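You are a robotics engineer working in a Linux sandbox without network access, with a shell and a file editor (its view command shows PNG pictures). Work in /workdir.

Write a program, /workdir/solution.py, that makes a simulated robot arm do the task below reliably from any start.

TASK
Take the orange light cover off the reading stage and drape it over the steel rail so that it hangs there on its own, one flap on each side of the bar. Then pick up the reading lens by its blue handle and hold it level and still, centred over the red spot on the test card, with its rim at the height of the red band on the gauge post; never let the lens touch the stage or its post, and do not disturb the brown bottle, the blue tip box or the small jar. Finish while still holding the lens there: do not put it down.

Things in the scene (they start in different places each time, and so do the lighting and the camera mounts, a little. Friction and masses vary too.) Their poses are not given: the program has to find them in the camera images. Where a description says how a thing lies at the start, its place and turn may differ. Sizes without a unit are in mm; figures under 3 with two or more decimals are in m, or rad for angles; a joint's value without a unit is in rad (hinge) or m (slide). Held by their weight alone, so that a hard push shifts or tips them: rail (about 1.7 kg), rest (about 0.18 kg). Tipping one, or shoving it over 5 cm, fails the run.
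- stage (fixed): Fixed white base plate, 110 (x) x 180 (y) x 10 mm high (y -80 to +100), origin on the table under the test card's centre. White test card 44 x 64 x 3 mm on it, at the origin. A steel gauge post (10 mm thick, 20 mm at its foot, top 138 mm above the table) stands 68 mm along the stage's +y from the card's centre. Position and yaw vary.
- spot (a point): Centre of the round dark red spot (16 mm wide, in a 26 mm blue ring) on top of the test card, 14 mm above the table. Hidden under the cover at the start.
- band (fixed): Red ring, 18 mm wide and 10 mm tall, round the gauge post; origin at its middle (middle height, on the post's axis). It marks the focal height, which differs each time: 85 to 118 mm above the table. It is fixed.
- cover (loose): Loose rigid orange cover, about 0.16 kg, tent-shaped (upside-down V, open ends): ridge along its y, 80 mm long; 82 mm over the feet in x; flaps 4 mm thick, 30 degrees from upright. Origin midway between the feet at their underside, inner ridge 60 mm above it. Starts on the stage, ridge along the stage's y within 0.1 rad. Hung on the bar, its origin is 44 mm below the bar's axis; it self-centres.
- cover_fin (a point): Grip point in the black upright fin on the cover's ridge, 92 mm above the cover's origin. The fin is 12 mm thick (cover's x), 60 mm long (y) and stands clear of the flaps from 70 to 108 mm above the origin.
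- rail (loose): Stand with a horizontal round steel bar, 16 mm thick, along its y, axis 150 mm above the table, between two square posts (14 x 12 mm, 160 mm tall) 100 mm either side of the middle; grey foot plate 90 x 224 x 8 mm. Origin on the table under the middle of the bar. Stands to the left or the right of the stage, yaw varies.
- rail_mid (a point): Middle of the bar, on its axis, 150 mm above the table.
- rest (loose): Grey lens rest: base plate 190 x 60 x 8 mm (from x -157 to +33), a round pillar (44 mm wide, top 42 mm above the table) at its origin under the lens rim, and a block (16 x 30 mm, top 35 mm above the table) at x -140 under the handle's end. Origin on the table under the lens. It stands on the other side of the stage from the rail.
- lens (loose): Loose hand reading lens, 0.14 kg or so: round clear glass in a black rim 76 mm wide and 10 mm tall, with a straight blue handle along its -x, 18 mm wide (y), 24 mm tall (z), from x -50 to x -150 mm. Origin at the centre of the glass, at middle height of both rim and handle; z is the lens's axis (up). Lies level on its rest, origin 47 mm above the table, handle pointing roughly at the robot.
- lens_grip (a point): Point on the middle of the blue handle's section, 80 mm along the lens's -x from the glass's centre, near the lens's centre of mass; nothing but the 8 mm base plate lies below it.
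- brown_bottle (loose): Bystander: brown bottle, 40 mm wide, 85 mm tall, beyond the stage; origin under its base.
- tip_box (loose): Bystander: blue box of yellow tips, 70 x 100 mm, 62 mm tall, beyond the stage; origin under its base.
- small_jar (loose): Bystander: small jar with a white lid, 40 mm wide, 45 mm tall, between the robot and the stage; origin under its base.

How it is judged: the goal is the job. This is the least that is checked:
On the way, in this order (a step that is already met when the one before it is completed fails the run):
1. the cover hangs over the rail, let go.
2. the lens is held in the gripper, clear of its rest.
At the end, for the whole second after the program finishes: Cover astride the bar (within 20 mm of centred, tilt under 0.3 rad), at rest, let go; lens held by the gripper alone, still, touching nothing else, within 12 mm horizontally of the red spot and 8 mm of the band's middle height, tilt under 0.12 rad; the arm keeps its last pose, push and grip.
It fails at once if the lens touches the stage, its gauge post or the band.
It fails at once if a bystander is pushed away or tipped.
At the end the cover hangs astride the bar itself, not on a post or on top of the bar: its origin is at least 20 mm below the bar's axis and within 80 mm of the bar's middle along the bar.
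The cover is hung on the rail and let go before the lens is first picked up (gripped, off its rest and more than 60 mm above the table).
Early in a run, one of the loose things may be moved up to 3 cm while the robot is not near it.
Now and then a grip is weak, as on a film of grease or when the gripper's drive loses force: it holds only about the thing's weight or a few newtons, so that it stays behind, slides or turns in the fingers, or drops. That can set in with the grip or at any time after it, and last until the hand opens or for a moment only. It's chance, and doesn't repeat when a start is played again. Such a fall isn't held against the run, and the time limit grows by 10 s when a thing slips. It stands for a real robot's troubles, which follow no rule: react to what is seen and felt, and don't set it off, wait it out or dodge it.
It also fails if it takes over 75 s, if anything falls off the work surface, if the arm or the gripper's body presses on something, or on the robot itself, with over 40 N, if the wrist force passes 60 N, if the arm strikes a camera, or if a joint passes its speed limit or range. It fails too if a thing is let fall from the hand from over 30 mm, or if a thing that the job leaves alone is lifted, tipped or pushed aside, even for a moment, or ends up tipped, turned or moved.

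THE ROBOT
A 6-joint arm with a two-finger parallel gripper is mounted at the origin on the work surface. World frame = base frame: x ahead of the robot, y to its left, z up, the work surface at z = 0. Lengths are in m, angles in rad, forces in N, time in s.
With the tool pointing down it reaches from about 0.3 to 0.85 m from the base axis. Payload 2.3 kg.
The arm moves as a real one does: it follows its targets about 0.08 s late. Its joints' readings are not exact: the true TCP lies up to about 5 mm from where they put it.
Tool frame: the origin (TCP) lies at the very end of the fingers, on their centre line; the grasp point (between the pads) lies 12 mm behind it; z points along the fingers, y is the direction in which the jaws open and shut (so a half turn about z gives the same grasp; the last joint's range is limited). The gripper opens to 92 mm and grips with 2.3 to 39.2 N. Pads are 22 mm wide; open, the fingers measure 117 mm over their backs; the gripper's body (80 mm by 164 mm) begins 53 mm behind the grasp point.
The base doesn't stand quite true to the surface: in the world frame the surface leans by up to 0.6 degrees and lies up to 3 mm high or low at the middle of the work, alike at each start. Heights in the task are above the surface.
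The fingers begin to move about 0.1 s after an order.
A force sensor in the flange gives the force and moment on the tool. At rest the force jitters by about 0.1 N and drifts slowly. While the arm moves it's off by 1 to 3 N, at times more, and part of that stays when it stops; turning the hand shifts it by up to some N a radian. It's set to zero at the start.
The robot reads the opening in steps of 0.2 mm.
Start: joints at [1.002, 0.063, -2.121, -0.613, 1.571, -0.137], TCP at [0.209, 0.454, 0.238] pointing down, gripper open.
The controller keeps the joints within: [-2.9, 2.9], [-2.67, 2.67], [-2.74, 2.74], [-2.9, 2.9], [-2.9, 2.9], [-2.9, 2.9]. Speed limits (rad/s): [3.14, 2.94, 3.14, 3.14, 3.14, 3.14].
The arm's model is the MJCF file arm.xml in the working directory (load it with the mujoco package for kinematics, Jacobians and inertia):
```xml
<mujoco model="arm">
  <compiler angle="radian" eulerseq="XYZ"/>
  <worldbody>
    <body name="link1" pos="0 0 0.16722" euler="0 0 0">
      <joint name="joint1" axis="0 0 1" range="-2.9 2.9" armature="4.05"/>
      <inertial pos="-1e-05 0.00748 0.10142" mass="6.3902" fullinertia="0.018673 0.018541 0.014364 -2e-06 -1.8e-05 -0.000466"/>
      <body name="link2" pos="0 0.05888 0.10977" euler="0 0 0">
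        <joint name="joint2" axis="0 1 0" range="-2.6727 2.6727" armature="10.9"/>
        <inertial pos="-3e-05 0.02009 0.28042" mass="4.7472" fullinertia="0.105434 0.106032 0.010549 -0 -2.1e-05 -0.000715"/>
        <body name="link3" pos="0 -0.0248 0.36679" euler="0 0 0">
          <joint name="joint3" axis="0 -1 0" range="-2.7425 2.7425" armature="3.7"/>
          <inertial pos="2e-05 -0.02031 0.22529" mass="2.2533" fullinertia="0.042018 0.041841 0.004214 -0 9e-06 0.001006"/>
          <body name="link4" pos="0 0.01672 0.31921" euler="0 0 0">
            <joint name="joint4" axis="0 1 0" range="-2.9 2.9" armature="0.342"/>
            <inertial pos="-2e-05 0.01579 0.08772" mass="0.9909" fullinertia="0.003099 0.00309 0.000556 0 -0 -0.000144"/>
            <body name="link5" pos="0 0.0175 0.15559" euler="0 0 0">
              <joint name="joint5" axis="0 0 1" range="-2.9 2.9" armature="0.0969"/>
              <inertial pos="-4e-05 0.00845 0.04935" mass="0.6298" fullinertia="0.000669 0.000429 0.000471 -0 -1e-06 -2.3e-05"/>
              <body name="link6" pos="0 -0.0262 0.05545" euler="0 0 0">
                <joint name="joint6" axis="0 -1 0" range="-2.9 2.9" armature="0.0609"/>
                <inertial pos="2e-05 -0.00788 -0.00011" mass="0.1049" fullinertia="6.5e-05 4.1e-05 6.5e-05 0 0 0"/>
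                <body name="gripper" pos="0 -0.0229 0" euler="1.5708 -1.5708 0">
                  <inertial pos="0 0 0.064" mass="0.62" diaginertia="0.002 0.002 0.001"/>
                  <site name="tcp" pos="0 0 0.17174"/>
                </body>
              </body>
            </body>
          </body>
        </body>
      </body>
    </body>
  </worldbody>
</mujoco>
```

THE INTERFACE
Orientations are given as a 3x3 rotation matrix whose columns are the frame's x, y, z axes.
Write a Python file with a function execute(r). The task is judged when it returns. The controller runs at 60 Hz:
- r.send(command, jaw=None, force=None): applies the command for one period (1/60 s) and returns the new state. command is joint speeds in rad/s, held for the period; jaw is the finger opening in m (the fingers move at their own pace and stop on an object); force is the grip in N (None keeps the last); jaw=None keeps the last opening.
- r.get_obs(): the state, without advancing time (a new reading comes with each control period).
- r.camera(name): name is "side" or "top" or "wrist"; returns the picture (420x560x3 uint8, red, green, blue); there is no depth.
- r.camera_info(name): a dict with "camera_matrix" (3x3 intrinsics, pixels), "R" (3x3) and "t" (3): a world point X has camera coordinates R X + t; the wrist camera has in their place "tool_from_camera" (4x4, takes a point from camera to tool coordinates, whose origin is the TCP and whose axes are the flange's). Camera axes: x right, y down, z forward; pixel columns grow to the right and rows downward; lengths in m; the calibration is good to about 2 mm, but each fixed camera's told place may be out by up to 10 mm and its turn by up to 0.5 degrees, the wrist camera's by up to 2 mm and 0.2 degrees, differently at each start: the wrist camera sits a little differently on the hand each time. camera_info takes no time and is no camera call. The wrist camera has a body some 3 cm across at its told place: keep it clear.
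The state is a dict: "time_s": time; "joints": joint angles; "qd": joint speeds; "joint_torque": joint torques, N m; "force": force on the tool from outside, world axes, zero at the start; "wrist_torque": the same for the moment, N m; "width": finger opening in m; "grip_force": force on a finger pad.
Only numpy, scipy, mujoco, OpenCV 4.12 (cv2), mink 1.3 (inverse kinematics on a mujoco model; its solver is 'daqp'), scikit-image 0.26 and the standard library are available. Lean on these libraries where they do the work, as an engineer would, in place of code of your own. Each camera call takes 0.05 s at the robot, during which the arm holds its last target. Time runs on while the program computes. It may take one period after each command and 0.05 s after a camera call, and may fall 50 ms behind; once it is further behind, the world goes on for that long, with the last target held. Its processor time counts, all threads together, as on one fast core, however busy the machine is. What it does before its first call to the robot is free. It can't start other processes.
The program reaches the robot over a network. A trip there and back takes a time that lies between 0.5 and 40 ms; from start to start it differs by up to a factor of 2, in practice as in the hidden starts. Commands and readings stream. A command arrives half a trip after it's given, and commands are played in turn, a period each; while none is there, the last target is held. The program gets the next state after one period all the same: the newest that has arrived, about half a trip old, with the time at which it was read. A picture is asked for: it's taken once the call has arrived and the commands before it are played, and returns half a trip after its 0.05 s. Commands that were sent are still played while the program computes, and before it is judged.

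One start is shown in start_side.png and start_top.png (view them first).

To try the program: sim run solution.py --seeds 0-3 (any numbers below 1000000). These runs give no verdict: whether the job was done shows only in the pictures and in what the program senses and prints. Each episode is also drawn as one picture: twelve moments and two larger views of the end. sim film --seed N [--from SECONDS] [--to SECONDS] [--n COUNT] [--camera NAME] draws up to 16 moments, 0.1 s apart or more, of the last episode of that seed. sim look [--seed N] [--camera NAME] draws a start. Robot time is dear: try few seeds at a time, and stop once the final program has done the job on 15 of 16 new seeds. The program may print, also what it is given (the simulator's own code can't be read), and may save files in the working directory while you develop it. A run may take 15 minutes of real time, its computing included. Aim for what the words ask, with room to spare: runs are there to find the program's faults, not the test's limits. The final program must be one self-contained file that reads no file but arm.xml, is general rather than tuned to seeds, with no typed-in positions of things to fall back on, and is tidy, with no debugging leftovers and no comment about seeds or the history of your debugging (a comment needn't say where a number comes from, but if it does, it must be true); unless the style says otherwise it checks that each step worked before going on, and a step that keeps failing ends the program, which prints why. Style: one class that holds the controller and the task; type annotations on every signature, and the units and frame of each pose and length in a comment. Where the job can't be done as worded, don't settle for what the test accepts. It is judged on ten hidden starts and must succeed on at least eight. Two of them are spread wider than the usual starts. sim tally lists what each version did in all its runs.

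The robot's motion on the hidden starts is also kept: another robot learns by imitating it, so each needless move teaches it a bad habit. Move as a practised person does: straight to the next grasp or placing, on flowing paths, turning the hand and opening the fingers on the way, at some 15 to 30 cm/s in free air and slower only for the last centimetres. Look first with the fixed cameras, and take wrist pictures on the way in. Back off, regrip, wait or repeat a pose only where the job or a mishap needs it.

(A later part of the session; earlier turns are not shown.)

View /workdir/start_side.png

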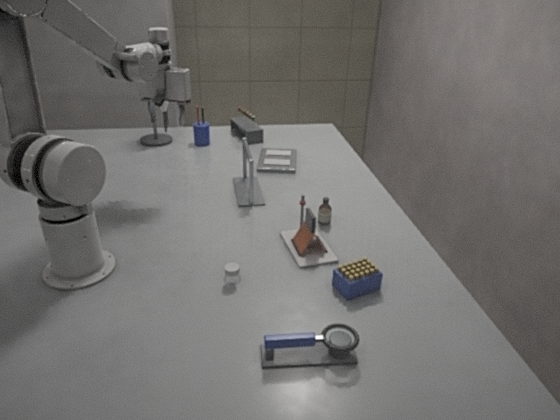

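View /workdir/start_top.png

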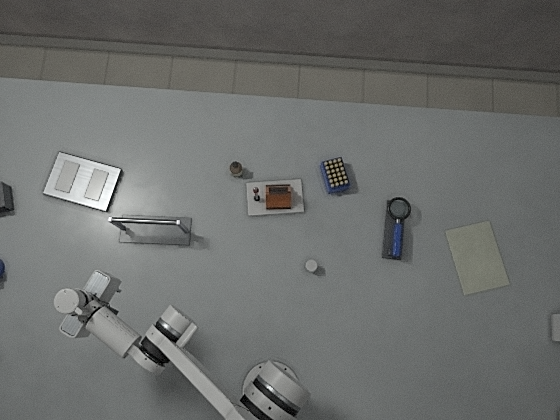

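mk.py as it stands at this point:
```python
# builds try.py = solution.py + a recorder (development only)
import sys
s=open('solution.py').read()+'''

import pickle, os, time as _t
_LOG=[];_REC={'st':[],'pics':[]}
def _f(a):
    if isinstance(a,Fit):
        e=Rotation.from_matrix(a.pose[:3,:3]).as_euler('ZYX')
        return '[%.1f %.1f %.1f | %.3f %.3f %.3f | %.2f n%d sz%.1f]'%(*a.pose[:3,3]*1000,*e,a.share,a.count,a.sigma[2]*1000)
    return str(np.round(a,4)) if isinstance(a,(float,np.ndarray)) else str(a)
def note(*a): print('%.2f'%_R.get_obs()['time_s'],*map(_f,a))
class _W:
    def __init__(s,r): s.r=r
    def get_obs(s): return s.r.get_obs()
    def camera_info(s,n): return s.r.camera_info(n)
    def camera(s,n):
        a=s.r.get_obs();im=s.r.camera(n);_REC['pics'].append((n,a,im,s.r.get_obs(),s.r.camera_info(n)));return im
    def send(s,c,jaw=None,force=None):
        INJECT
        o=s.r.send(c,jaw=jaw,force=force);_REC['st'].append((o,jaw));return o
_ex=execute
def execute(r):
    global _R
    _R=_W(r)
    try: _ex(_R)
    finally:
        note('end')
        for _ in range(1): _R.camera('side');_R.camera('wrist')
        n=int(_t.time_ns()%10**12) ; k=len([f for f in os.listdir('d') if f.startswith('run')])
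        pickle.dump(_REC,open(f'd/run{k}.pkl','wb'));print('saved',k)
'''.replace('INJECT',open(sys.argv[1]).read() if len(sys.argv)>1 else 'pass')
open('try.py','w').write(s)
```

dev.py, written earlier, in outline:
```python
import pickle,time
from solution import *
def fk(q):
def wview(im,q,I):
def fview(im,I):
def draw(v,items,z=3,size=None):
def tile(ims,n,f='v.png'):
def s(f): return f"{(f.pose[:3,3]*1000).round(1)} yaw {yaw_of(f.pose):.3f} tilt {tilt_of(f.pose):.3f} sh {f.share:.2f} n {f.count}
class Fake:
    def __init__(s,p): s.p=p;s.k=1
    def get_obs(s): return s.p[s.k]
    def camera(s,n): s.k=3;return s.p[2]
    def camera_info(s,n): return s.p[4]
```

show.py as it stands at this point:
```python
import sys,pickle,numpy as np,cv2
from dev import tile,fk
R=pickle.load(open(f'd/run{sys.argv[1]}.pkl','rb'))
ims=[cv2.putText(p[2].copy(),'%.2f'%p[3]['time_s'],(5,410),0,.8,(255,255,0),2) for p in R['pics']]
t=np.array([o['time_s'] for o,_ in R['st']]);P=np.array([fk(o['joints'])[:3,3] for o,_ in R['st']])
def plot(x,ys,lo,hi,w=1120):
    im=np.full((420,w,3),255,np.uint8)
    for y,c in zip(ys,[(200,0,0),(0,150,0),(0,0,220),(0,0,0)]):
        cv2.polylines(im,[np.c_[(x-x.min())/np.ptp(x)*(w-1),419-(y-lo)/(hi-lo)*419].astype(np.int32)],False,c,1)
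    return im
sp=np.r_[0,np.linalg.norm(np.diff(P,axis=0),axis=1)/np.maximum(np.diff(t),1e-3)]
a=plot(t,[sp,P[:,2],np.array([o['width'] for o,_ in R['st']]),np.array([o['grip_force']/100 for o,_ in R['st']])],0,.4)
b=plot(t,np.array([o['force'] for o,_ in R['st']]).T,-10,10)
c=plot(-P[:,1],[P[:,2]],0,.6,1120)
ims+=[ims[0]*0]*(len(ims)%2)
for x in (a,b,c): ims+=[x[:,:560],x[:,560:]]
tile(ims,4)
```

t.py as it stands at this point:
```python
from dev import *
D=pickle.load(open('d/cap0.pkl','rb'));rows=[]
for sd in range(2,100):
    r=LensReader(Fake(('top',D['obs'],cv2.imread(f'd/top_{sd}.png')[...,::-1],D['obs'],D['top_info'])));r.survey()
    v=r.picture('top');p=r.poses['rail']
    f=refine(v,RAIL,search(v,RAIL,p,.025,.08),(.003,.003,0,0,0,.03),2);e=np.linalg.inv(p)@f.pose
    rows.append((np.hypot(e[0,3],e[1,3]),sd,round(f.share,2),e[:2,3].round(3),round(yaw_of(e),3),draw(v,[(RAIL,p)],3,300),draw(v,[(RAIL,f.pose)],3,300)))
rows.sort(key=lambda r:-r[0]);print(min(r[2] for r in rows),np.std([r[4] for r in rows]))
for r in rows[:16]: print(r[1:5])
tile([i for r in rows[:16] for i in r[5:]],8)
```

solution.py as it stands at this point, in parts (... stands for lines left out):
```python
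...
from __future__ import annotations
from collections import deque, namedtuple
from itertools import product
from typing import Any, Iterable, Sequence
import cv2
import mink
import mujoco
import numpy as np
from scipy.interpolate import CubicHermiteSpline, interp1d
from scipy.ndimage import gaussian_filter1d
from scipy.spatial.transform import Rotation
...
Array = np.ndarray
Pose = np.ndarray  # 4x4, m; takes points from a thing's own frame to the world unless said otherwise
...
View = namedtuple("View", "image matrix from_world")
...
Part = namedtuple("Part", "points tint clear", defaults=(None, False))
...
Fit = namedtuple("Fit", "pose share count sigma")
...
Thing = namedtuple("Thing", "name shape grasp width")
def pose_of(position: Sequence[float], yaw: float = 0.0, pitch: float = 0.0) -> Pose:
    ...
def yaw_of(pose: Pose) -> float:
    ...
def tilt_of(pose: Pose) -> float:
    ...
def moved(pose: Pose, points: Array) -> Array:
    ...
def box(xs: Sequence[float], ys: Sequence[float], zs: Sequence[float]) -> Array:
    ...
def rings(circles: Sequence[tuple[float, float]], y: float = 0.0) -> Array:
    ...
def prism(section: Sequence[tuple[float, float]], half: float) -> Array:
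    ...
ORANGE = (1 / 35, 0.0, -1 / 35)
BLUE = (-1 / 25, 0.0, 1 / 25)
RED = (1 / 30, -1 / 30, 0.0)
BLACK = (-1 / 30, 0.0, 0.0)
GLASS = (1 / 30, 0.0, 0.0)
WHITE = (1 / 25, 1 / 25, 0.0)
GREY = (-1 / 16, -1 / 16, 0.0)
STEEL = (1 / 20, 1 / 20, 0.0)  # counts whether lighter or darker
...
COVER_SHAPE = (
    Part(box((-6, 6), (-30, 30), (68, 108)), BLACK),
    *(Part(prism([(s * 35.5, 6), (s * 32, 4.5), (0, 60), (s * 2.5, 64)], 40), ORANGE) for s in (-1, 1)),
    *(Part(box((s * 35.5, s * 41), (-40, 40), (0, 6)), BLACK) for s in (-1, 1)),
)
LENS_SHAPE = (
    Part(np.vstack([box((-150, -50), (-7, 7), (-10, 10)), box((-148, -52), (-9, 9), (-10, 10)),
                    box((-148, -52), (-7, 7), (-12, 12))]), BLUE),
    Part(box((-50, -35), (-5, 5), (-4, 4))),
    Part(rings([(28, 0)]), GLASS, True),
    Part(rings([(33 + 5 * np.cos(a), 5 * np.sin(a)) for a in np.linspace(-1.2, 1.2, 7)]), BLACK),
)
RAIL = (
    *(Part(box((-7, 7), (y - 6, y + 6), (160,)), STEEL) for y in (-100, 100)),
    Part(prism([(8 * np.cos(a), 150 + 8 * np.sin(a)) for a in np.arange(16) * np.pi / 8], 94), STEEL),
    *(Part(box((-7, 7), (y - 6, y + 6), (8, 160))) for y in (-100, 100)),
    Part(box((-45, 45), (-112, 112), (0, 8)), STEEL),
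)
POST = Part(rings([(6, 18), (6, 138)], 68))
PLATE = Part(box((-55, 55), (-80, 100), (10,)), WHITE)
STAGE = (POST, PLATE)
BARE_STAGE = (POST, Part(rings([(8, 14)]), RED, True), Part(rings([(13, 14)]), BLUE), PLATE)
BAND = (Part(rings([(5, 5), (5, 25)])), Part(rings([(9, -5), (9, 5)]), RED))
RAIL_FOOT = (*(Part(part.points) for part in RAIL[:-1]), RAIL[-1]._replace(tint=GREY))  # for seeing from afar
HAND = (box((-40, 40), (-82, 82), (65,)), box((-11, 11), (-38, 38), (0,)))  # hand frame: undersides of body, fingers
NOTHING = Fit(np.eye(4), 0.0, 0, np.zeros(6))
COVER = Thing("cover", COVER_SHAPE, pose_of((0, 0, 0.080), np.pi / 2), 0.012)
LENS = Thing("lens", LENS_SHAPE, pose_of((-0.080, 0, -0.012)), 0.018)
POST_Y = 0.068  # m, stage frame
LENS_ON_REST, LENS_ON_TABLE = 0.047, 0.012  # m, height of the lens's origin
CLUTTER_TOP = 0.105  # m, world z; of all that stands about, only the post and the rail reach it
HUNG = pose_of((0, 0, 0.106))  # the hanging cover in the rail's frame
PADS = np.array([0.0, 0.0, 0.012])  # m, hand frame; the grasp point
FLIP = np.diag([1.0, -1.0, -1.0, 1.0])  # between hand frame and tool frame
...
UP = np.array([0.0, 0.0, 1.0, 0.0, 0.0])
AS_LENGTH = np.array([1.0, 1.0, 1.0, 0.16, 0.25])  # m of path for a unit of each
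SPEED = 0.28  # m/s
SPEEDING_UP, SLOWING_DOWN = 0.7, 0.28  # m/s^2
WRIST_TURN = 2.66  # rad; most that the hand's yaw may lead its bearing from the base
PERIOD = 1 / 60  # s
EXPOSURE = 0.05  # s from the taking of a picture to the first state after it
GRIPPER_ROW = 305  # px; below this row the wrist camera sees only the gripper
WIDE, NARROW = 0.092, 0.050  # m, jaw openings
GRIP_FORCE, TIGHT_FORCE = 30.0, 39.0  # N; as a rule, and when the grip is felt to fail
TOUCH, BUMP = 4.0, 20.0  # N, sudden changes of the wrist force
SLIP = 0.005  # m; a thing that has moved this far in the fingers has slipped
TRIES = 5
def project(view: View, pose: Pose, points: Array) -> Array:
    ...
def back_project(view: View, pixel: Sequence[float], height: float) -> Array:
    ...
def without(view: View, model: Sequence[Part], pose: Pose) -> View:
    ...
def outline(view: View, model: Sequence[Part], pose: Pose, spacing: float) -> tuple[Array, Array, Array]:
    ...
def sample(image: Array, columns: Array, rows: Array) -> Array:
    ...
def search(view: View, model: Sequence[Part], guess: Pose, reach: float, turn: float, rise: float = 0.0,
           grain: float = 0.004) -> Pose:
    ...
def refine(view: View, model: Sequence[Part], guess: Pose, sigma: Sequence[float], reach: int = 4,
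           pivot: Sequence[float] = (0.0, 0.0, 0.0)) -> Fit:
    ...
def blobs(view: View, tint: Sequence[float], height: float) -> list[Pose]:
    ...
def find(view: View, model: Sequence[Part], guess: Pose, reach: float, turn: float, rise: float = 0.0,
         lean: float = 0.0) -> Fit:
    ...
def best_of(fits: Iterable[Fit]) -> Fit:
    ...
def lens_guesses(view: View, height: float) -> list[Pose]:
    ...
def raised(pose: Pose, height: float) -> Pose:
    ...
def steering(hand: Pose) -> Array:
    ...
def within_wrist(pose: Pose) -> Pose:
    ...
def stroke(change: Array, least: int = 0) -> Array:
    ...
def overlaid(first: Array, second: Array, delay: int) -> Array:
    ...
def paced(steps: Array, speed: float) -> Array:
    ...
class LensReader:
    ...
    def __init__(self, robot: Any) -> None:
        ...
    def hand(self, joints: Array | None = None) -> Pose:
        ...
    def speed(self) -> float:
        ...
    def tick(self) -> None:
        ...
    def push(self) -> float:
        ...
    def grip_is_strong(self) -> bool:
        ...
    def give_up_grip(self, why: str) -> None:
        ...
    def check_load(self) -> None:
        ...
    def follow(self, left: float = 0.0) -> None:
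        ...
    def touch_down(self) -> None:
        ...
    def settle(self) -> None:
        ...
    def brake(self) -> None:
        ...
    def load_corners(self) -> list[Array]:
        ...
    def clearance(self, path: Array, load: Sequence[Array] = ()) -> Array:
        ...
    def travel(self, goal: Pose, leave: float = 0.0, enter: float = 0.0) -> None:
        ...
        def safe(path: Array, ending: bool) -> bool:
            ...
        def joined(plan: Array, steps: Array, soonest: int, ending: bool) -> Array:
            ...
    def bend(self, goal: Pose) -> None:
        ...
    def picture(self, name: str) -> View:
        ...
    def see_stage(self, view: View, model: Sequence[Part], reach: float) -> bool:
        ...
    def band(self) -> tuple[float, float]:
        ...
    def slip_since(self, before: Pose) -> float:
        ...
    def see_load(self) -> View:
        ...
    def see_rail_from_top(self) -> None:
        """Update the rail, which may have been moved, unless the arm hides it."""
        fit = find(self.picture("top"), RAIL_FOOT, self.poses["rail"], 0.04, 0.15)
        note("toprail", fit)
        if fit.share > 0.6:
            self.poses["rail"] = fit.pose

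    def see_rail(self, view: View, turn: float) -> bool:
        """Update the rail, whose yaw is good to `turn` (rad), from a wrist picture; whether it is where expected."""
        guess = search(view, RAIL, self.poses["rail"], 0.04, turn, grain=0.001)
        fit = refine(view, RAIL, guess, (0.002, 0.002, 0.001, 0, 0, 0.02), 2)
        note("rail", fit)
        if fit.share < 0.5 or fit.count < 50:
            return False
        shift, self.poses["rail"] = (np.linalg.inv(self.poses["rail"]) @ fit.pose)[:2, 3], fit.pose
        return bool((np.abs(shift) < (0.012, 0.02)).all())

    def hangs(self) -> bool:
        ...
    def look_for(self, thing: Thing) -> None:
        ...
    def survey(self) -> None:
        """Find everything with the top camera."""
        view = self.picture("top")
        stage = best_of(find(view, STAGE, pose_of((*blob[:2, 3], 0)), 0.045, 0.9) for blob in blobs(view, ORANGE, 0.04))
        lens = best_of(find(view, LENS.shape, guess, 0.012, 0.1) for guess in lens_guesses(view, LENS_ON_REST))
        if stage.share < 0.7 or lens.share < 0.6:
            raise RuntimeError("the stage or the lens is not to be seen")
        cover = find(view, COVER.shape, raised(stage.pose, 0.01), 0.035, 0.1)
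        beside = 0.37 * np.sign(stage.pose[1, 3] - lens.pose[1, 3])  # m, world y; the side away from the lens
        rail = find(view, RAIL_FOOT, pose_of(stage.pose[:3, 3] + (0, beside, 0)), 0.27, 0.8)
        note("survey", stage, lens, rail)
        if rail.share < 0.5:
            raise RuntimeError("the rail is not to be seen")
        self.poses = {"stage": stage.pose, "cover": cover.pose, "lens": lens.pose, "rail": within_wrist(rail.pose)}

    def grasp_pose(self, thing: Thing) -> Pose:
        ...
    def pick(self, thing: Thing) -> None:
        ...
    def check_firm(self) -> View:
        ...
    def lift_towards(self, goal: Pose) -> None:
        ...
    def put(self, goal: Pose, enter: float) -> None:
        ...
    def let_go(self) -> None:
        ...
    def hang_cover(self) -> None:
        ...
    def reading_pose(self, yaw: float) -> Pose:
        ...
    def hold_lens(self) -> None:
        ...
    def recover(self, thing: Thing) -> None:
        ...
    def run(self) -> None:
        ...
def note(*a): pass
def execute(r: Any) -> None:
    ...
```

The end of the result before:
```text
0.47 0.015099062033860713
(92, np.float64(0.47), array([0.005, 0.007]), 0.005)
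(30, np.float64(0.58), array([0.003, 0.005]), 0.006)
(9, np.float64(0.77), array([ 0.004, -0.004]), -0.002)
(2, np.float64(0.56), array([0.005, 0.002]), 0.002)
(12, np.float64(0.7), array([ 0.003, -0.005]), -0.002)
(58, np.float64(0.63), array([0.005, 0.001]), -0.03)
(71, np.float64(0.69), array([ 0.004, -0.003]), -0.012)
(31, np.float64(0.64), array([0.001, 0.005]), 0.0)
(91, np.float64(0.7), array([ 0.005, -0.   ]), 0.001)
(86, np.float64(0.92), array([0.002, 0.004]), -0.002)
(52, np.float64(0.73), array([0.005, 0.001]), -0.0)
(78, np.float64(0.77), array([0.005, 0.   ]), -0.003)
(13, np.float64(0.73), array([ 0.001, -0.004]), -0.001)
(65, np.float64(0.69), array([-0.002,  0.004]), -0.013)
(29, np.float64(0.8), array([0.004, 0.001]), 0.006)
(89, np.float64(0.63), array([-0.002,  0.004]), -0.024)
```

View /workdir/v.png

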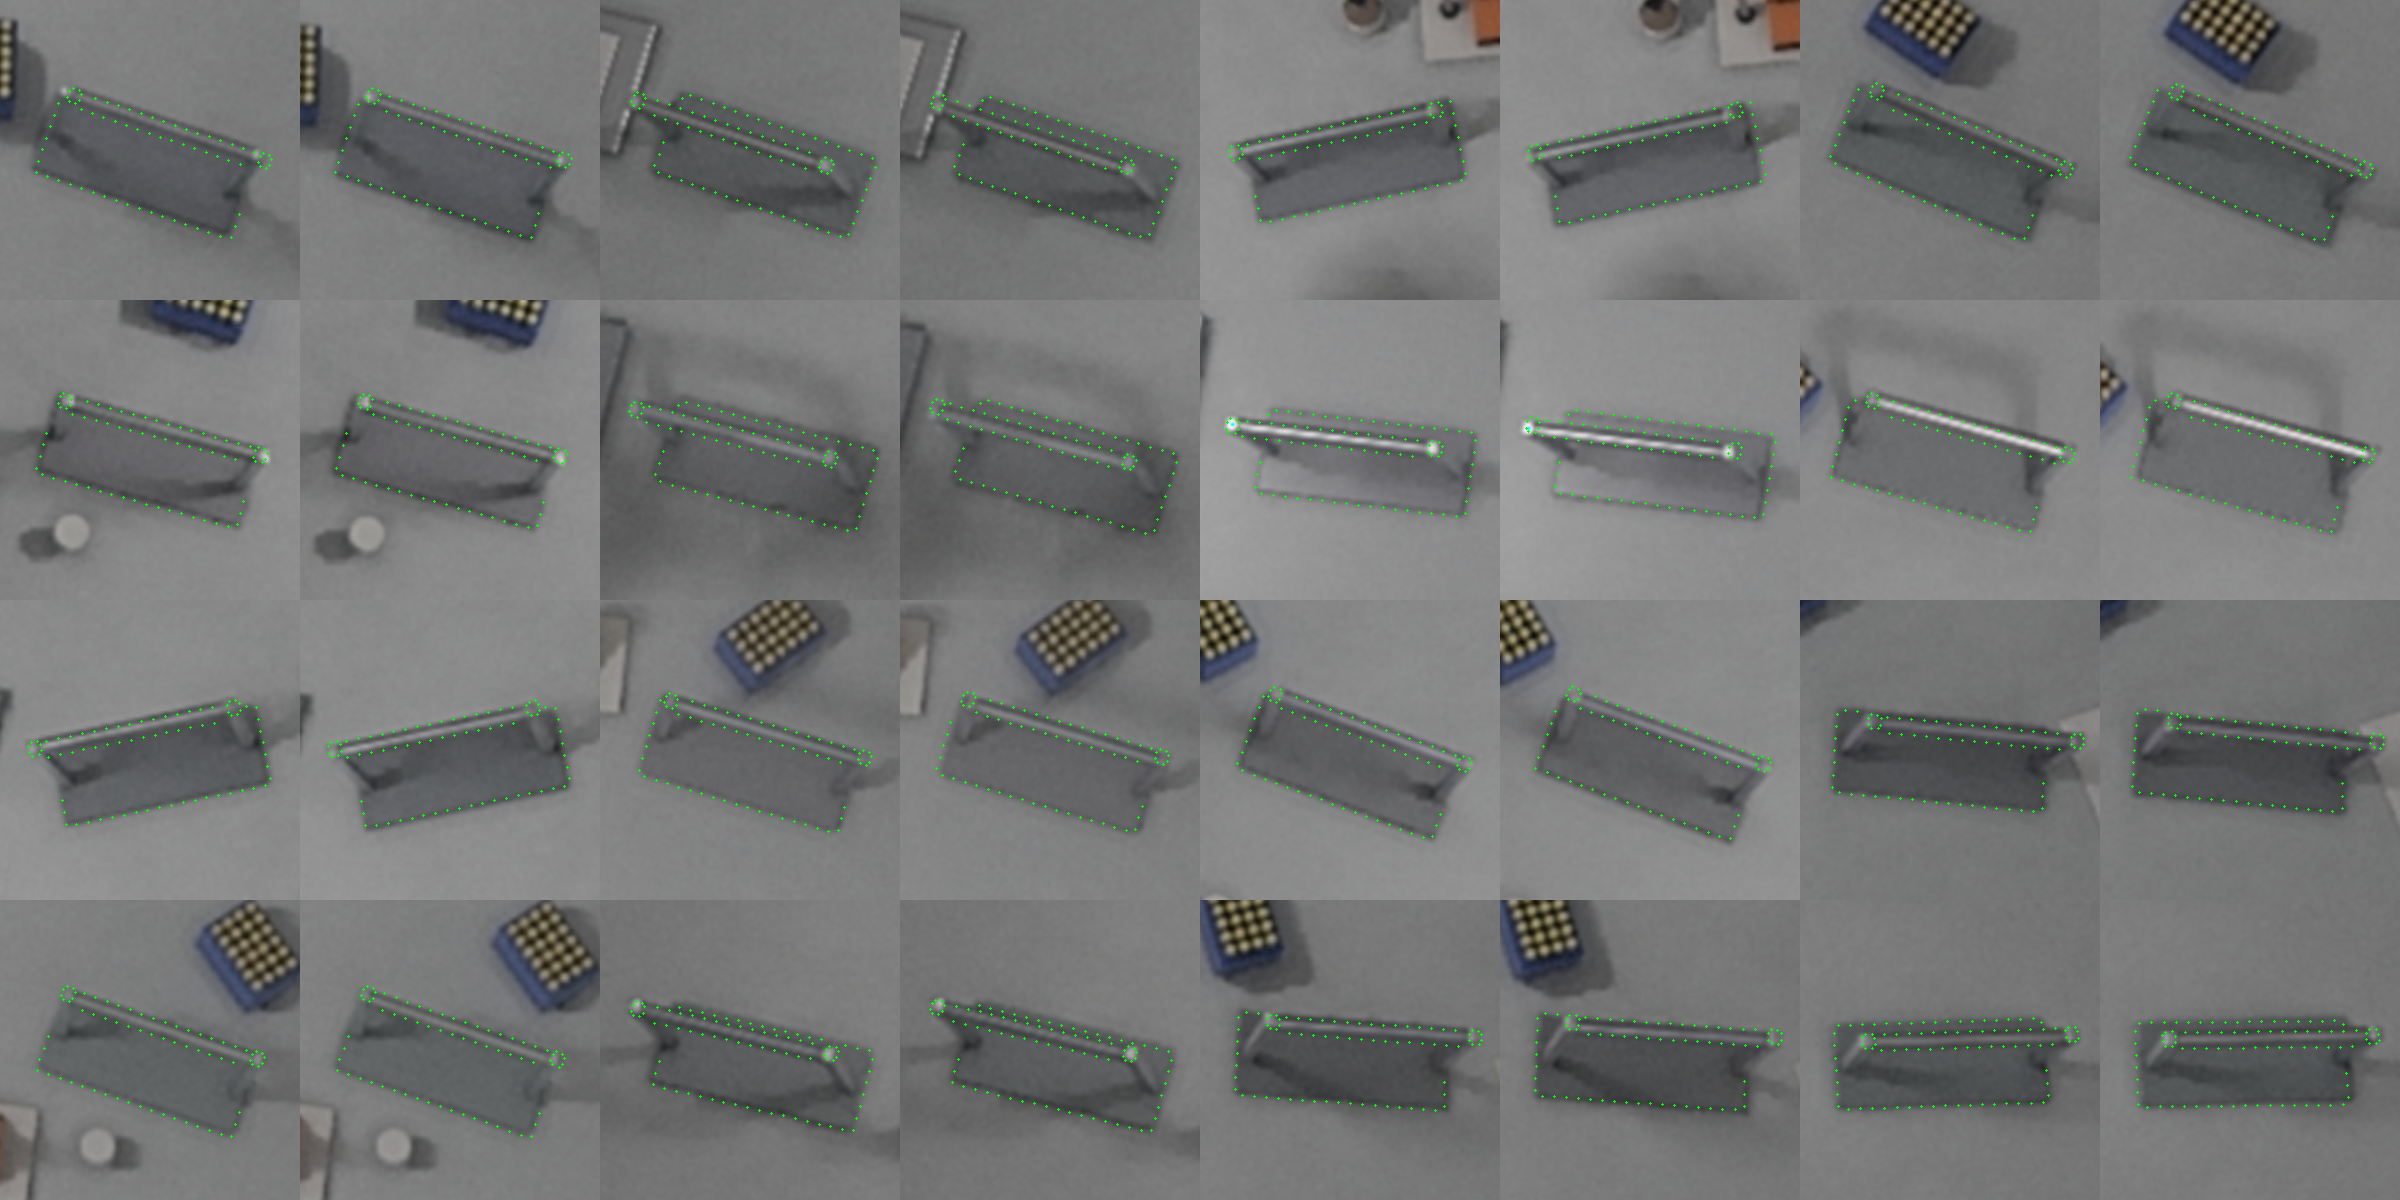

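```bash
cd /workdir; sed -i 's/if rail.share < 0.5:/if rail.share < 0.4:/; s/if fit.share < 0.5 or fit.count < 50:/if fit.share < 0.4 or fit.count < 50:/' solution.py; python - <<'E'
s=open('solution.py').read()
s=s.replace('''        if fit.share > 0.6:
            self.poses["rail"]''','''        if fit.share > 0.5:
            self.poses["rail"]''')
open('solution.py','w').write(s)
E
python mk.py; (sim run try.py --seeds 31;sim run try.py --seeds 33; sim run try.py --seeds 46-49) > o2.txt; grep -vE '[0-9] (held|stage|band|slip|survey|grip) |drawn' o2.txt
```

```text
seed 31: ran (15.76 s, 0.23 s of it while the program computed)
  peaks (forces smoothed over 0.04 s; joint_speed as a share of its limit): {'wrist_N': 4.8, 'joint_speed': 0.34}
  printed:
    2.78 cover [579.6 -49.4 9.6 | 0.050 -0.000 0.000 | 0.82 n119 sz2.9]
    3.96 toprail [627.0 -303.4 -0.1 | -0.221 0.000 -0.000 | 0.96 n26 sz0.0]
    6.34 rail [627.2 -304.3 -0.0 | -0.229 -0.000 -0.000 | 0.61 n87 sz1.0]
    7.62 hung [-0.6 -0.4 1.3 | -0.008 0.014 0.004 | 0.79 n139 sz1.5]
    9.99 lens [654.4 180.5 46.6 | 0.069 -0.000 0.000 | 0.84 n145 sz1.8]
    14.27 miss [-0.0002  0.0001 -0.0001] 0.0001 29.8491
    Done: the cover hangs on the rail and the lens is held over the spot.
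    14.27 end
    saved 11
1 run
seed 33: ran (16.06 s, 0.24 s of it while the program computed)
  peaks (forces smoothed over 0.04 s; joint_speed as a share of its limit): {'wrist_N': 6.2, 'joint_speed': 0.42}
  printed:
    2.12 cover [492.6 113.5 6.7 | -0.164 -0.000 -0.000 | 0.72 n102 sz2.9]
    3.30 toprail [439.6 -203.9 -2.6 | 0.030 -0.000 -0.000 | 0.96 n44 sz0.0]
    5.81 rail [437.2 -206.1 -2.6 | 0.023 0.000 0.000 | 0.70 n98 sz1.0]
    7.05 hung [0.2 -0.6 1.6 | -0.002 0.011 -0.006 | 0.78 n133 sz1.6]
    9.72 lens [603.9 329.9 46.0 | -0.159 -0.000 0.000 | 0.87 n155 sz1.9]
    13.85 miss [-0.0009  0.0001  0.0099] 0.0015 29.9733
    14.60 miss [ 0.0008 -0.0002  0.0007] 0.0002 29.9734
    Done: the cover hangs on the rail and the lens is held over the spot.
    14.60 end
    saved 12
1 run
seed 46: ran (29.47 s, 0.27 s of it while the program computed)
  peaks (forces smoothed over 0.04 s; joint_speed as a share of its limit): {'wrist_N': 3.02, 'joint_speed': 0.41}
  printed:
    2.67 cover [526.9 -38.6 8.2 | 0.040 -0.000 -0.000 | 0.84 n123 sz2.9]
    3.83 toprail [538.0 -257.7 -0.9 | 0.187 -0.000 -0.000 | 0.98 n44 sz0.0]
    6.17 rail [535.2 -258.5 -1.1 | 0.187 -0.000 -0.000 | 0.84 n125 sz1.0]
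    7.42 hung [-0.8 -0.6 1.3 | -0.004 0.019 -0.002 | 0.80 n136 sz1.6]
    9.70 lens [679.6 195.6 47.9 | 0.170 -0.000 0.000 | 0.88 n162 sz1.7]
    13.95 miss [-0.0005  0.0002 -0.0002] 0.0012 29.9866
    14.18 miss [-0.0008  0.0003 -0.0012] 0.0035 29.9866
    14.53 miss [ 0.0007 -0.0003  0.0047] 0.0014 30.0
    15.03 miss [-0.0005  0.     -0.0012] 0.0045 29.9997
    15.38 miss [ 0.0004 -0.0002  0.0013] 0.0006 30.0001
    hold_lens, try 1: the lens is not seen to rest over the spot at the band's height.
    17.57 miss [-0.0004  0.      0.0002] 0.0001 30.0
    17.73 miss [-0.0009  0.0002 -0.0013] 0.003 30.0
    18.10 miss [ 0.0008 -0.0003  0.0004] 0.0011 29.9998
    18.34 miss [ 0.0003 -0.0002  0.0001] 0.0019 30.0
    18.51 miss [-0.0002 -0.     -0.0001] 0.0016 30.0
    hold_lens, try 2: the lens is not seen to rest over the spot at the band's height.
    20.54 miss [-0.0005  0.     -0.0001] 0.0009 30.0
    20.77 miss [-0.0007  0.     -0.0011] 0.0031 29.9997
    21.11 miss [ 0.0007 -0.0003  0.0003] 0.0018 30.0
    21.36 miss [ 0.0006 -0.0003  0.0004] 0.0016 30.0001
    21.68 miss [-0.0006  0.0003 -0.0002] 0.0013 30.0
    hold_lens, try 3: the lens is not seen to rest over the spot at the band's height.
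    23.71 miss [-0.0005  0.     -0.0001] 0.0009 30.0001
    23.93 miss [-0.0007  0.     -0.0011] 0.0032 30.0001
    24.27 miss [ 0.0007 -0.0003  0.0003] 0.0019 29.9999
    24.52 miss [ 0.0006 -0.0004  0.0004] 0.0016 29.9999
    24.83 miss [-0.0006  0.0004 -0.0001] 0.0012 30.0
    hold_lens, try 4: the lens is not seen to rest over the spot at the band's height.
    26.86 miss [-0.0005  0.0001 -0.0001] 0.0008 30.0
    27.09 miss [-0.0007  0.0001 -0.0011] 0.0031 30.0
    27.43 miss [ 0.0007 -0.0002  0.0003] 0.0019 30.0001
    27.67 miss [ 0.0006 -0.0002  0.0004] 0.0017 30.0
    27.98 miss [-0.0006  0.      0.    ] 0.0011 29.9998
    hold_lens, try 5: the lens is not seen to rest over the spot at the band's height.
    Stopped: hold_lens failed 5 times.
    27.98 end
    saved 15
seed 47: ran (38.08 s, 0.28 s of it while the program computed)
  peaks (forces smoothed over 0.04 s; joint_speed as a share of its limit): {'wrist_N': 3.68, 'joint_speed': 0.38}
  printed:
    2.78 cover [532.1 -104.4 6.4 | -0.301 -0.000 -0.000 | 0.77 n105 sz3.2]
    3.95 toprail [458.1 -388.8 -1.7 | 0.254 0.000 -0.000 | 0.53 n24 sz0.0]
    6.44 rail [456.5 -388.2 -1.6 | 0.248 0.000 -0.000 | 0.57 n83 sz1.0]
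    7.69 hung [1.6 -0.3 0.7 | -0.007 -0.017 -0.006 | 0.93 n162 sz1.6]
    10.87 lens [527.6 328.6 44.2 | 0.044 -0.000 0.000 | 0.81 n142 sz2.1]
    hold_lens, try 1: the lens slides in the fingers.
    18.51 look wrist [527.9 329.0 46.0 | 0.043 -0.016 0.045 | 0.94 n200 sz1.6]
    18.59 lens [527.9 329.0 45.9 | 0.042 -0.019 0.052 | 0.93 n198 sz1.5]
    hold_lens, try 2: the lens is held weakly.
    23.00 look wrist [526.6 329.6 46.0 | 0.040 -0.019 0.042 | 0.95 n201 sz1.6]
    23.09 lens [526.5 329.6 46.0 | 0.038 -0.024 0.024 | 0.94 n199 sz1.5]
    27.93 miss [-0.0003  0.0004  0.0012] 0.0021 29.9903
    28.32 miss [-0.0004 -0.     -0.0011] 0.0044 29.9901
    28.69 miss [ 0.001  -0.0007  0.0015] 0.0004 29.9903
    29.09 miss [-0.0005 -0.0001 -0.0008] 0.0023 29.9903
    29.35 miss [-0.0003  0.0004 -0.0006] 0.0019 29.9902
    hold_lens, try 3: the lens is not seen to rest over the spot at the band's height.
    31.38 miss [-0.0003  0.0002  0.0014] 0.0014 29.9902
    31.78 miss [-0.0006  0.0003 -0.0013] 0.0044 29.9904
    32.15 miss [ 0.0012 -0.0006  0.0017] 0.0008 29.9901
    32.57 miss [-0.0008  0.0002 -0.0012] 0.0027 29.9899
    32.94 miss [ 0.     -0.0002  0.0001] 0.0014 29.9904
    hold_lens, try 4: the lens is not seen to rest over the spot at the band's height.
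    34.92 miss [-0.0003  0.0002  0.0016] 0.001 29.9901
    35.33 miss [-0.0007  0.0002 -0.0017] 0.0045 29.9902
    35.73 miss [ 0.0012 -0.0006  0.0019] 0.001 29.9898
    36.15 miss [-0.001   0.0003 -0.0016] 0.0031 29.9901
    36.53 miss [ 0.0004 -0.0002  0.0007] 0.0005 29.9902
    hold_lens, try 5: the lens is not seen to rest over the spot at the band's height.
    Stopped: hold_lens failed 5 times.
    36.53 end
    saved 16
seed 48: ran (16.5 s, 0.26 s of it while the program computed)
  peaks (forces smoothed over 0.04 s; joint_speed as a share of its limit): {'wrist_N': 3.83, 'joint_speed': 0.29}
  printed:
    2.82 cover [566.5 -45.2 7.9 | 0.074 -0.000 -0.000 | 0.94 n138 sz2.8]
    4.01 toprail [518.7 347.2 -1.6 | 0.011 0.000 0.000 | 1.00 n29 sz0.0]
    6.99 rail [516.9 355.4 -1.6 | 0.012 -0.000 -0.000 | 0.86 n187 sz1.0]
    8.28 hung [-3.4 0.4 -0.9 | 0.002 0.067 -0.008 | 0.90 n158 sz1.6]
    11.14 lens [512.0 -285.2 47.6 | -0.356 -0.000 -0.000 | 0.93 n156 sz1.7]
    15.00 miss [-0.0013  0.0003 -0.0006] 0.0024 29.9153
    Done: the cover hangs on the rail and the lens is held over the spot.
    15.00 end
    saved 13
seed 49: ran (17.9 s, 0.23 s of it while the program computed)
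  peaks (forces smoothed over 0.04 s; joint_speed as a share of its limit): {'wrist_N': 3.97, 'joint_speed': 0.35}
  printed:
    2.61 cover [488.8 -57.0 8.0 | -0.016 -0.000 -0.000 | 0.73 n107 sz3.0]
    3.78 toprail [475.1 -378.6 -0.8 | 0.332 0.000 -0.000 | 0.82 n37 sz0.0]
    6.35 rail [473.4 -376.0 -0.9 | 0.335 -0.000 0.000 | 0.75 n106 sz1.0]
    7.63 hung [2.5 -0.9 1.7 | 0.005 -0.025 -0.006 | 0.84 n156 sz1.5]
    10.88 lens [548.9 396.8 46.0 | 0.343 0.000 0.000 | 0.78 n147 sz1.9]
    15.89 miss [-0.0007  0.0003  0.0052] 0.0028 29.9919
    16.41 miss [-0.0006  0.     -0.0018] 0.0057 29.9919
    Done: the cover hangs on the rail and the lens is held over the spot.
    16.41 end
    saved 14
4 run
```

```bash
cd /workdir; for s in 33 46 47 49; do awk "/^seed $s: /{f=1} /saved/{if(f)exit} f" o2.txt | grep -E "^seed|band|stage|lens|slip|held " | head -$([ $s = 47 ] && echo 45 || echo 24); done; cat > t.py <<'E'
from dev import *
ims=[]
for run,i in ((15,1),(15,8),(15,9),(15,10),(16,-1),(12,8),(12,9),(12,10),(14,8),(14,9),(14,10),(11,-1)):
    r,v=replay(run,i);ims.append(cv2.resize(np.nan_to_num(v.image).clip(0,255).astype(np.uint8)[:200,:280],None,fx=2,fy=2))
tile(ims,4)
E
python show.py 16; cp v.png v2.png; python t.py
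```

View /workdir/v.png

```text
seed 33: ran (16.06 s, 0.24 s of it while the program computed)
    2.12 stage [490.6 120.5 -2.6 | -0.154 -0.000 0.000 | 0.98 n110 sz1.8]
    2.12 band [501.0 187.5 100.9 | -0.154 -0.000 0.000 | 0.76 n22 sz10.8] 0.1034
    4.02 held [0.7 -0.9 -79.9 | -1.571 0.003 0.012 | 0.82 n121 sz1.5]
    4.02 slip 0.0015
    5.81 held [0.9 -0.9 -79.4 | -1.570 0.003 -0.000 | 0.85 n126 sz1.4]
    5.81 slip 0.002
    9.72 lens [603.9 329.9 46.0 | -0.159 -0.000 0.000 | 0.87 n155 sz1.9]
    11.55 held [78.4 -1.4 12.3 | -0.001 -0.016 0.001 | 0.63 n158 sz2.6]
    11.55 slip 0.0015
    12.77 held [78.5 -1.4 12.6 | 0.000 -0.009 0.001 | 0.85 n212 sz2.5]
    12.77 slip 0.0016
    12.77 stage [490.0 116.2 -2.6 | -0.156 -0.000 0.000 | 0.92 n116 sz1.4]
    12.77 band [500.6 183.3 106.8 | -0.156 -0.000 0.000 | 0.00 n0 sz20.0] 0.1094
    13.24 held [78.6 -1.4 12.6 | 0.000 -0.006 0.001 | 0.86 n216 sz2.5]
    13.24 slip 0.0016
    13.24 stage [491.3 117.9 -2.9 | -0.157 -0.001 0.000 | 0.99 n167 sz0.8]
    13.24 band [501.3 185.1 110.4 | -0.157 -0.001 0.000 | 0.45 n25 sz2.2] 0.1133
    13.85 held [78.6 -1.4 12.5 | 0.000 -0.005 0.001 | 0.85 n212 sz2.6]
    13.85 slip 0.0015
    13.85 stage [491.3 117.8 -1.8 | -0.155 -0.001 0.000 | 0.84 n162 sz0.6]
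    13.85 band [501.0 185.3 110.5 | -0.155 -0.001 0.000 | 0.78 n56 sz1.3] 0.1123
    14.60 held [78.5 -1.4 12.5 | 0.001 -0.006 0.001 | 0.85 n213 sz2.5]
    14.60 slip 0.0015
seed 46: ran (29.47 s, 0.27 s of it while the program computed)
    2.67 stage [530.8 -32.6 -0.9 | 0.070 -0.000 0.000 | 0.96 n106 sz1.8]
    2.67 band [526.0 35.1 112.7 | 0.070 -0.000 0.000 | 0.90 n26 sz7.8] 0.1136
    4.57 held [0.1 -0.5 -80.0 | -1.570 0.003 0.008 | 0.82 n119 sz1.4]
    4.57 slip 0.0012
    6.17 held [0.3 -0.5 -80.2 | -1.570 0.004 0.005 | 0.91 n132 sz1.5]
    6.17 slip 0.0009
    9.70 lens [679.6 195.6 47.9 | 0.170 -0.000 0.000 | 0.88 n162 sz1.7]
    11.55 held [78.4 -0.5 11.7 | -0.000 -0.010 0.001 | 0.71 n180 sz2.6]
    11.55 slip 0.0011
    12.83 held [78.4 -0.5 11.8 | -0.000 -0.009 0.001 | 0.89 n225 sz2.5]
    12.83 slip 0.0011
    12.83 stage [532.6 -34.7 -1.1 | 0.070 -0.000 0.000 | 0.99 n139 sz1.1]
    12.83 band [527.8 33.1 118.2 | 0.070 -0.000 0.000 | 0.00 n0 sz16.2] 0.1193
    13.32 held [78.4 -0.5 11.8 | -0.000 -0.008 0.001 | 0.90 n227 sz2.5]
    13.32 slip 0.0011
    13.32 stage [532.8 -34.9 -0.8 | 0.070 -0.001 -0.000 | 1.00 n159 sz0.9]
    13.32 band [527.6 32.9 113.4 | 0.070 -0.001 -0.000 | 0.38 n20 sz2.9] 0.1141
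    13.95 held [78.4 -0.5 11.8 | -0.000 -0.008 0.001 | 0.92 n231 sz2.5]
    13.95 slip 0.0011
    13.95 stage [532.7 -35.0 -0.5 | 0.070 -0.001 -0.000 | 0.99 n179 sz0.7]
    13.95 band [527.2 32.8 112.7 | 0.070 -0.001 -0.000 | 0.49 n33 sz1.6] 0.1132
    14.18 held [78.4 -0.5 11.8 | -0.000 -0.009 0.001 | 0.92 n231 sz2.5]
    14.18 slip 0.0011
seed 47: ran (38.08 s, 0.28 s of it while the program computed)
    2.78 stage [534.2 -105.9 -1.7 | -0.240 0.000 -0.000 | 0.96 n101 sz1.9]
    2.78 band [550.3 -39.9 93.2 | -0.240 0.000 -0.000 | 0.48 n13 sz10.8] 0.0949
    4.69 held [2.0 -0.9 -79.7 | -1.570 -0.002 0.003 | 0.93 n138 sz1.4]
    4.69 slip 0.0023
    6.44 held [1.7 -1.0 -79.4 | -1.571 -0.002 -0.011 | 0.93 n139 sz1.4]
    6.44 slip 0.003
    10.87 lens [527.6 328.6 44.2 | 0.044 -0.000 0.000 | 0.81 n142 sz2.1]
    12.72 held [78.3 -0.6 6.4 | 0.000 0.045 0.001 | 0.82 n210 sz2.5]
    12.72 slip 0.0049
    14.64 held [78.0 -0.6 6.2 | 0.001 0.001 0.001 | 0.90 n233 sz2.4]
    14.64 slip 0.0052
    hold_lens, try 1: the lens slides in the fingers.
    18.59 lens [527.9 329.0 45.9 | 0.042 -0.019 0.052 | 0.93 n198 sz1.5]
    20.40 held [79.2 -0.6 10.5 | 0.000 0.002 0.001 | 0.83 n207 sz2.5]
    20.40 slip 0.0008
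    hold_lens, try 2: the lens is held weakly.
    23.09 lens [526.5 329.6 46.0 | 0.038 -0.024 0.024 | 0.94 n199 sz1.5]
    24.89 held [79.3 -0.5 10.8 | 0.001 -0.002 0.001 | 0.84 n210 sz2.5]
    24.89 slip 0.0006
    26.81 held [79.3 -0.4 10.7 | 0.001 -0.004 0.001 | 0.89 n221 sz2.4]
    26.81 slip 0.0009
    26.81 stage [532.5 -108.7 -2.3 | -0.242 -0.000 -0.000 | 0.93 n94 sz1.5]
    26.81 band [548.8 -42.7 98.4 | -0.242 -0.000 -0.000 | 0.00 n0 sz15.4] 0.1007
    27.28 held [79.3 -0.4 10.7 | 0.001 -0.005 0.001 | 0.92 n228 sz2.4]
    27.28 slip 0.001
    27.28 stage [532.3 -106.2 -3.9 | -0.241 -0.001 -0.000 | 1.00 n167 sz0.8]
    27.28 band [548.2 -40.0 99.5 | -0.241 -0.001 -0.000 | 0.30 n16 sz2.7] 0.1034
    27.93 held [79.3 -0.4 10.7 | 0.001 -0.006 0.001 | 0.93 n232 sz2.4]
    27.93 slip 0.001
    27.93 stage [532.7 -106.3 -1.8 | -0.242 -0.001 -0.001 | 1.00 n168 sz0.6]
    27.93 band [548.3 -39.9 100.5 | -0.242 -0.001 -0.001 | 0.50 n36 sz1.5] 0.1023
    28.32 held [79.3 -0.4 10.8 | 0.001 -0.004 0.001 | 0.93 n230 sz2.4]
    28.32 slip 0.0009
    28.32 stage [532.6 -106.3 -1.8 | -0.242 -0.001 -0.001 | 1.00 n166 sz0.6]
    28.32 band [548.2 -39.9 100.4 | -0.242 -0.001 -0.001 | 0.43 n30 sz1.5] 0.1022
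    28.69 held [79.3 -0.4 10.7 | 0.001 -0.005 0.001 | 0.92 n227 sz2.4]
    28.69 slip 0.0009
    28.69 stage [532.6 -106.3 -1.9 | -0.242 -0.001 -0.001 | 1.00 n167 sz0.6]
    28.69 band [548.2 -39.9 100.2 | -0.242 -0.001 -0.001 | 0.50 n36 sz1.5] 0.1021
    29.09 held [79.3 -0.4 10.7 | 0.001 -0.005 0.001 | 0.93 n231 sz2.4]
    29.09 slip 0.0009
    29.09 stage [532.7 -106.3 -1.8 | -0.243 -0.001 -0.001 | 1.00 n166 sz0.7]
    29.09 band [548.3 -39.9 100.4 | -0.243 -0.001 -0.001 | 0.44 n31 sz1.5] 0.1023
    29.35 held [79.3 -0.4 10.7 | 0.001 -0.005 0.001 | 0.92 n229 sz2.4]
seed 49: ran (17.9 s, 0.23 s of it while the program computed)
    2.61 stage [493.5 -50.9 -0.8 | 0.073 0.000 -0.001 | 0.95 n101 sz1.9]
    2.61 band [488.5 16.8 99.7 | 0.073 0.000 -0.001 | 0.79 n22 sz9.6] 0.1005
    4.53 held [3.6 -1.6 -80.1 | -1.569 0.001 0.009 | 0.73 n110 sz1.5]
    4.53 slip 0.0036
    6.35 held [3.3 -1.7 -79.9 | -1.570 0.001 -0.014 | 0.80 n122 sz1.4]
    6.35 slip 0.0044
    10.88 lens [548.9 396.8 46.0 | 0.343 0.000 0.000 | 0.78 n147 sz1.9]
    12.74 held [77.2 -1.6 12.2 | -0.000 -0.015 0.001 | 0.82 n210 sz2.5]
    12.74 slip 0.0024
    14.73 held [77.2 -1.6 12.6 | 0.001 -0.012 0.001 | 0.93 n237 sz2.5]
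    14.73 slip 0.0026
    14.73 stage [492.2 -52.1 -0.9 | 0.071 -0.000 0.000 | 0.91 n106 sz1.6]
    14.73 band [487.2 15.8 114.4 | 0.071 -0.000 0.000 | 0.27 n8 sz10.7] 0.1153
    15.22 held [77.2 -1.6 12.6 | 0.001 -0.008 0.001 | 0.91 n233 sz2.5]
    15.22 slip 0.0025
    15.22 stage [492.2 -50.9 -2.0 | 0.071 -0.000 -0.000 | 0.97 n153 sz0.8]
    15.22 band [487.0 17.0 104.6 | 0.071 -0.000 -0.000 | 0.54 n30 sz2.2] 0.1066
    15.89 held [77.2 -1.6 12.5 | 0.001 -0.009 0.001 | 0.94 n239 sz2.4]
    15.89 slip 0.0025
    15.89 stage [492.4 -51.0 -0.7 | 0.071 -0.001 -0.001 | 1.00 n172 sz0.6]
    15.89 band [487.0 17.0 105.0 | 0.071 -0.001 -0.001 | 0.93 n69 sz1.3] 0.1057
    16.41 held [77.2 -1.6 12.6 | 0.001 -0.009 0.001 | 0.94 n239 sz2.4]
    16.41 slip 0.0026
```

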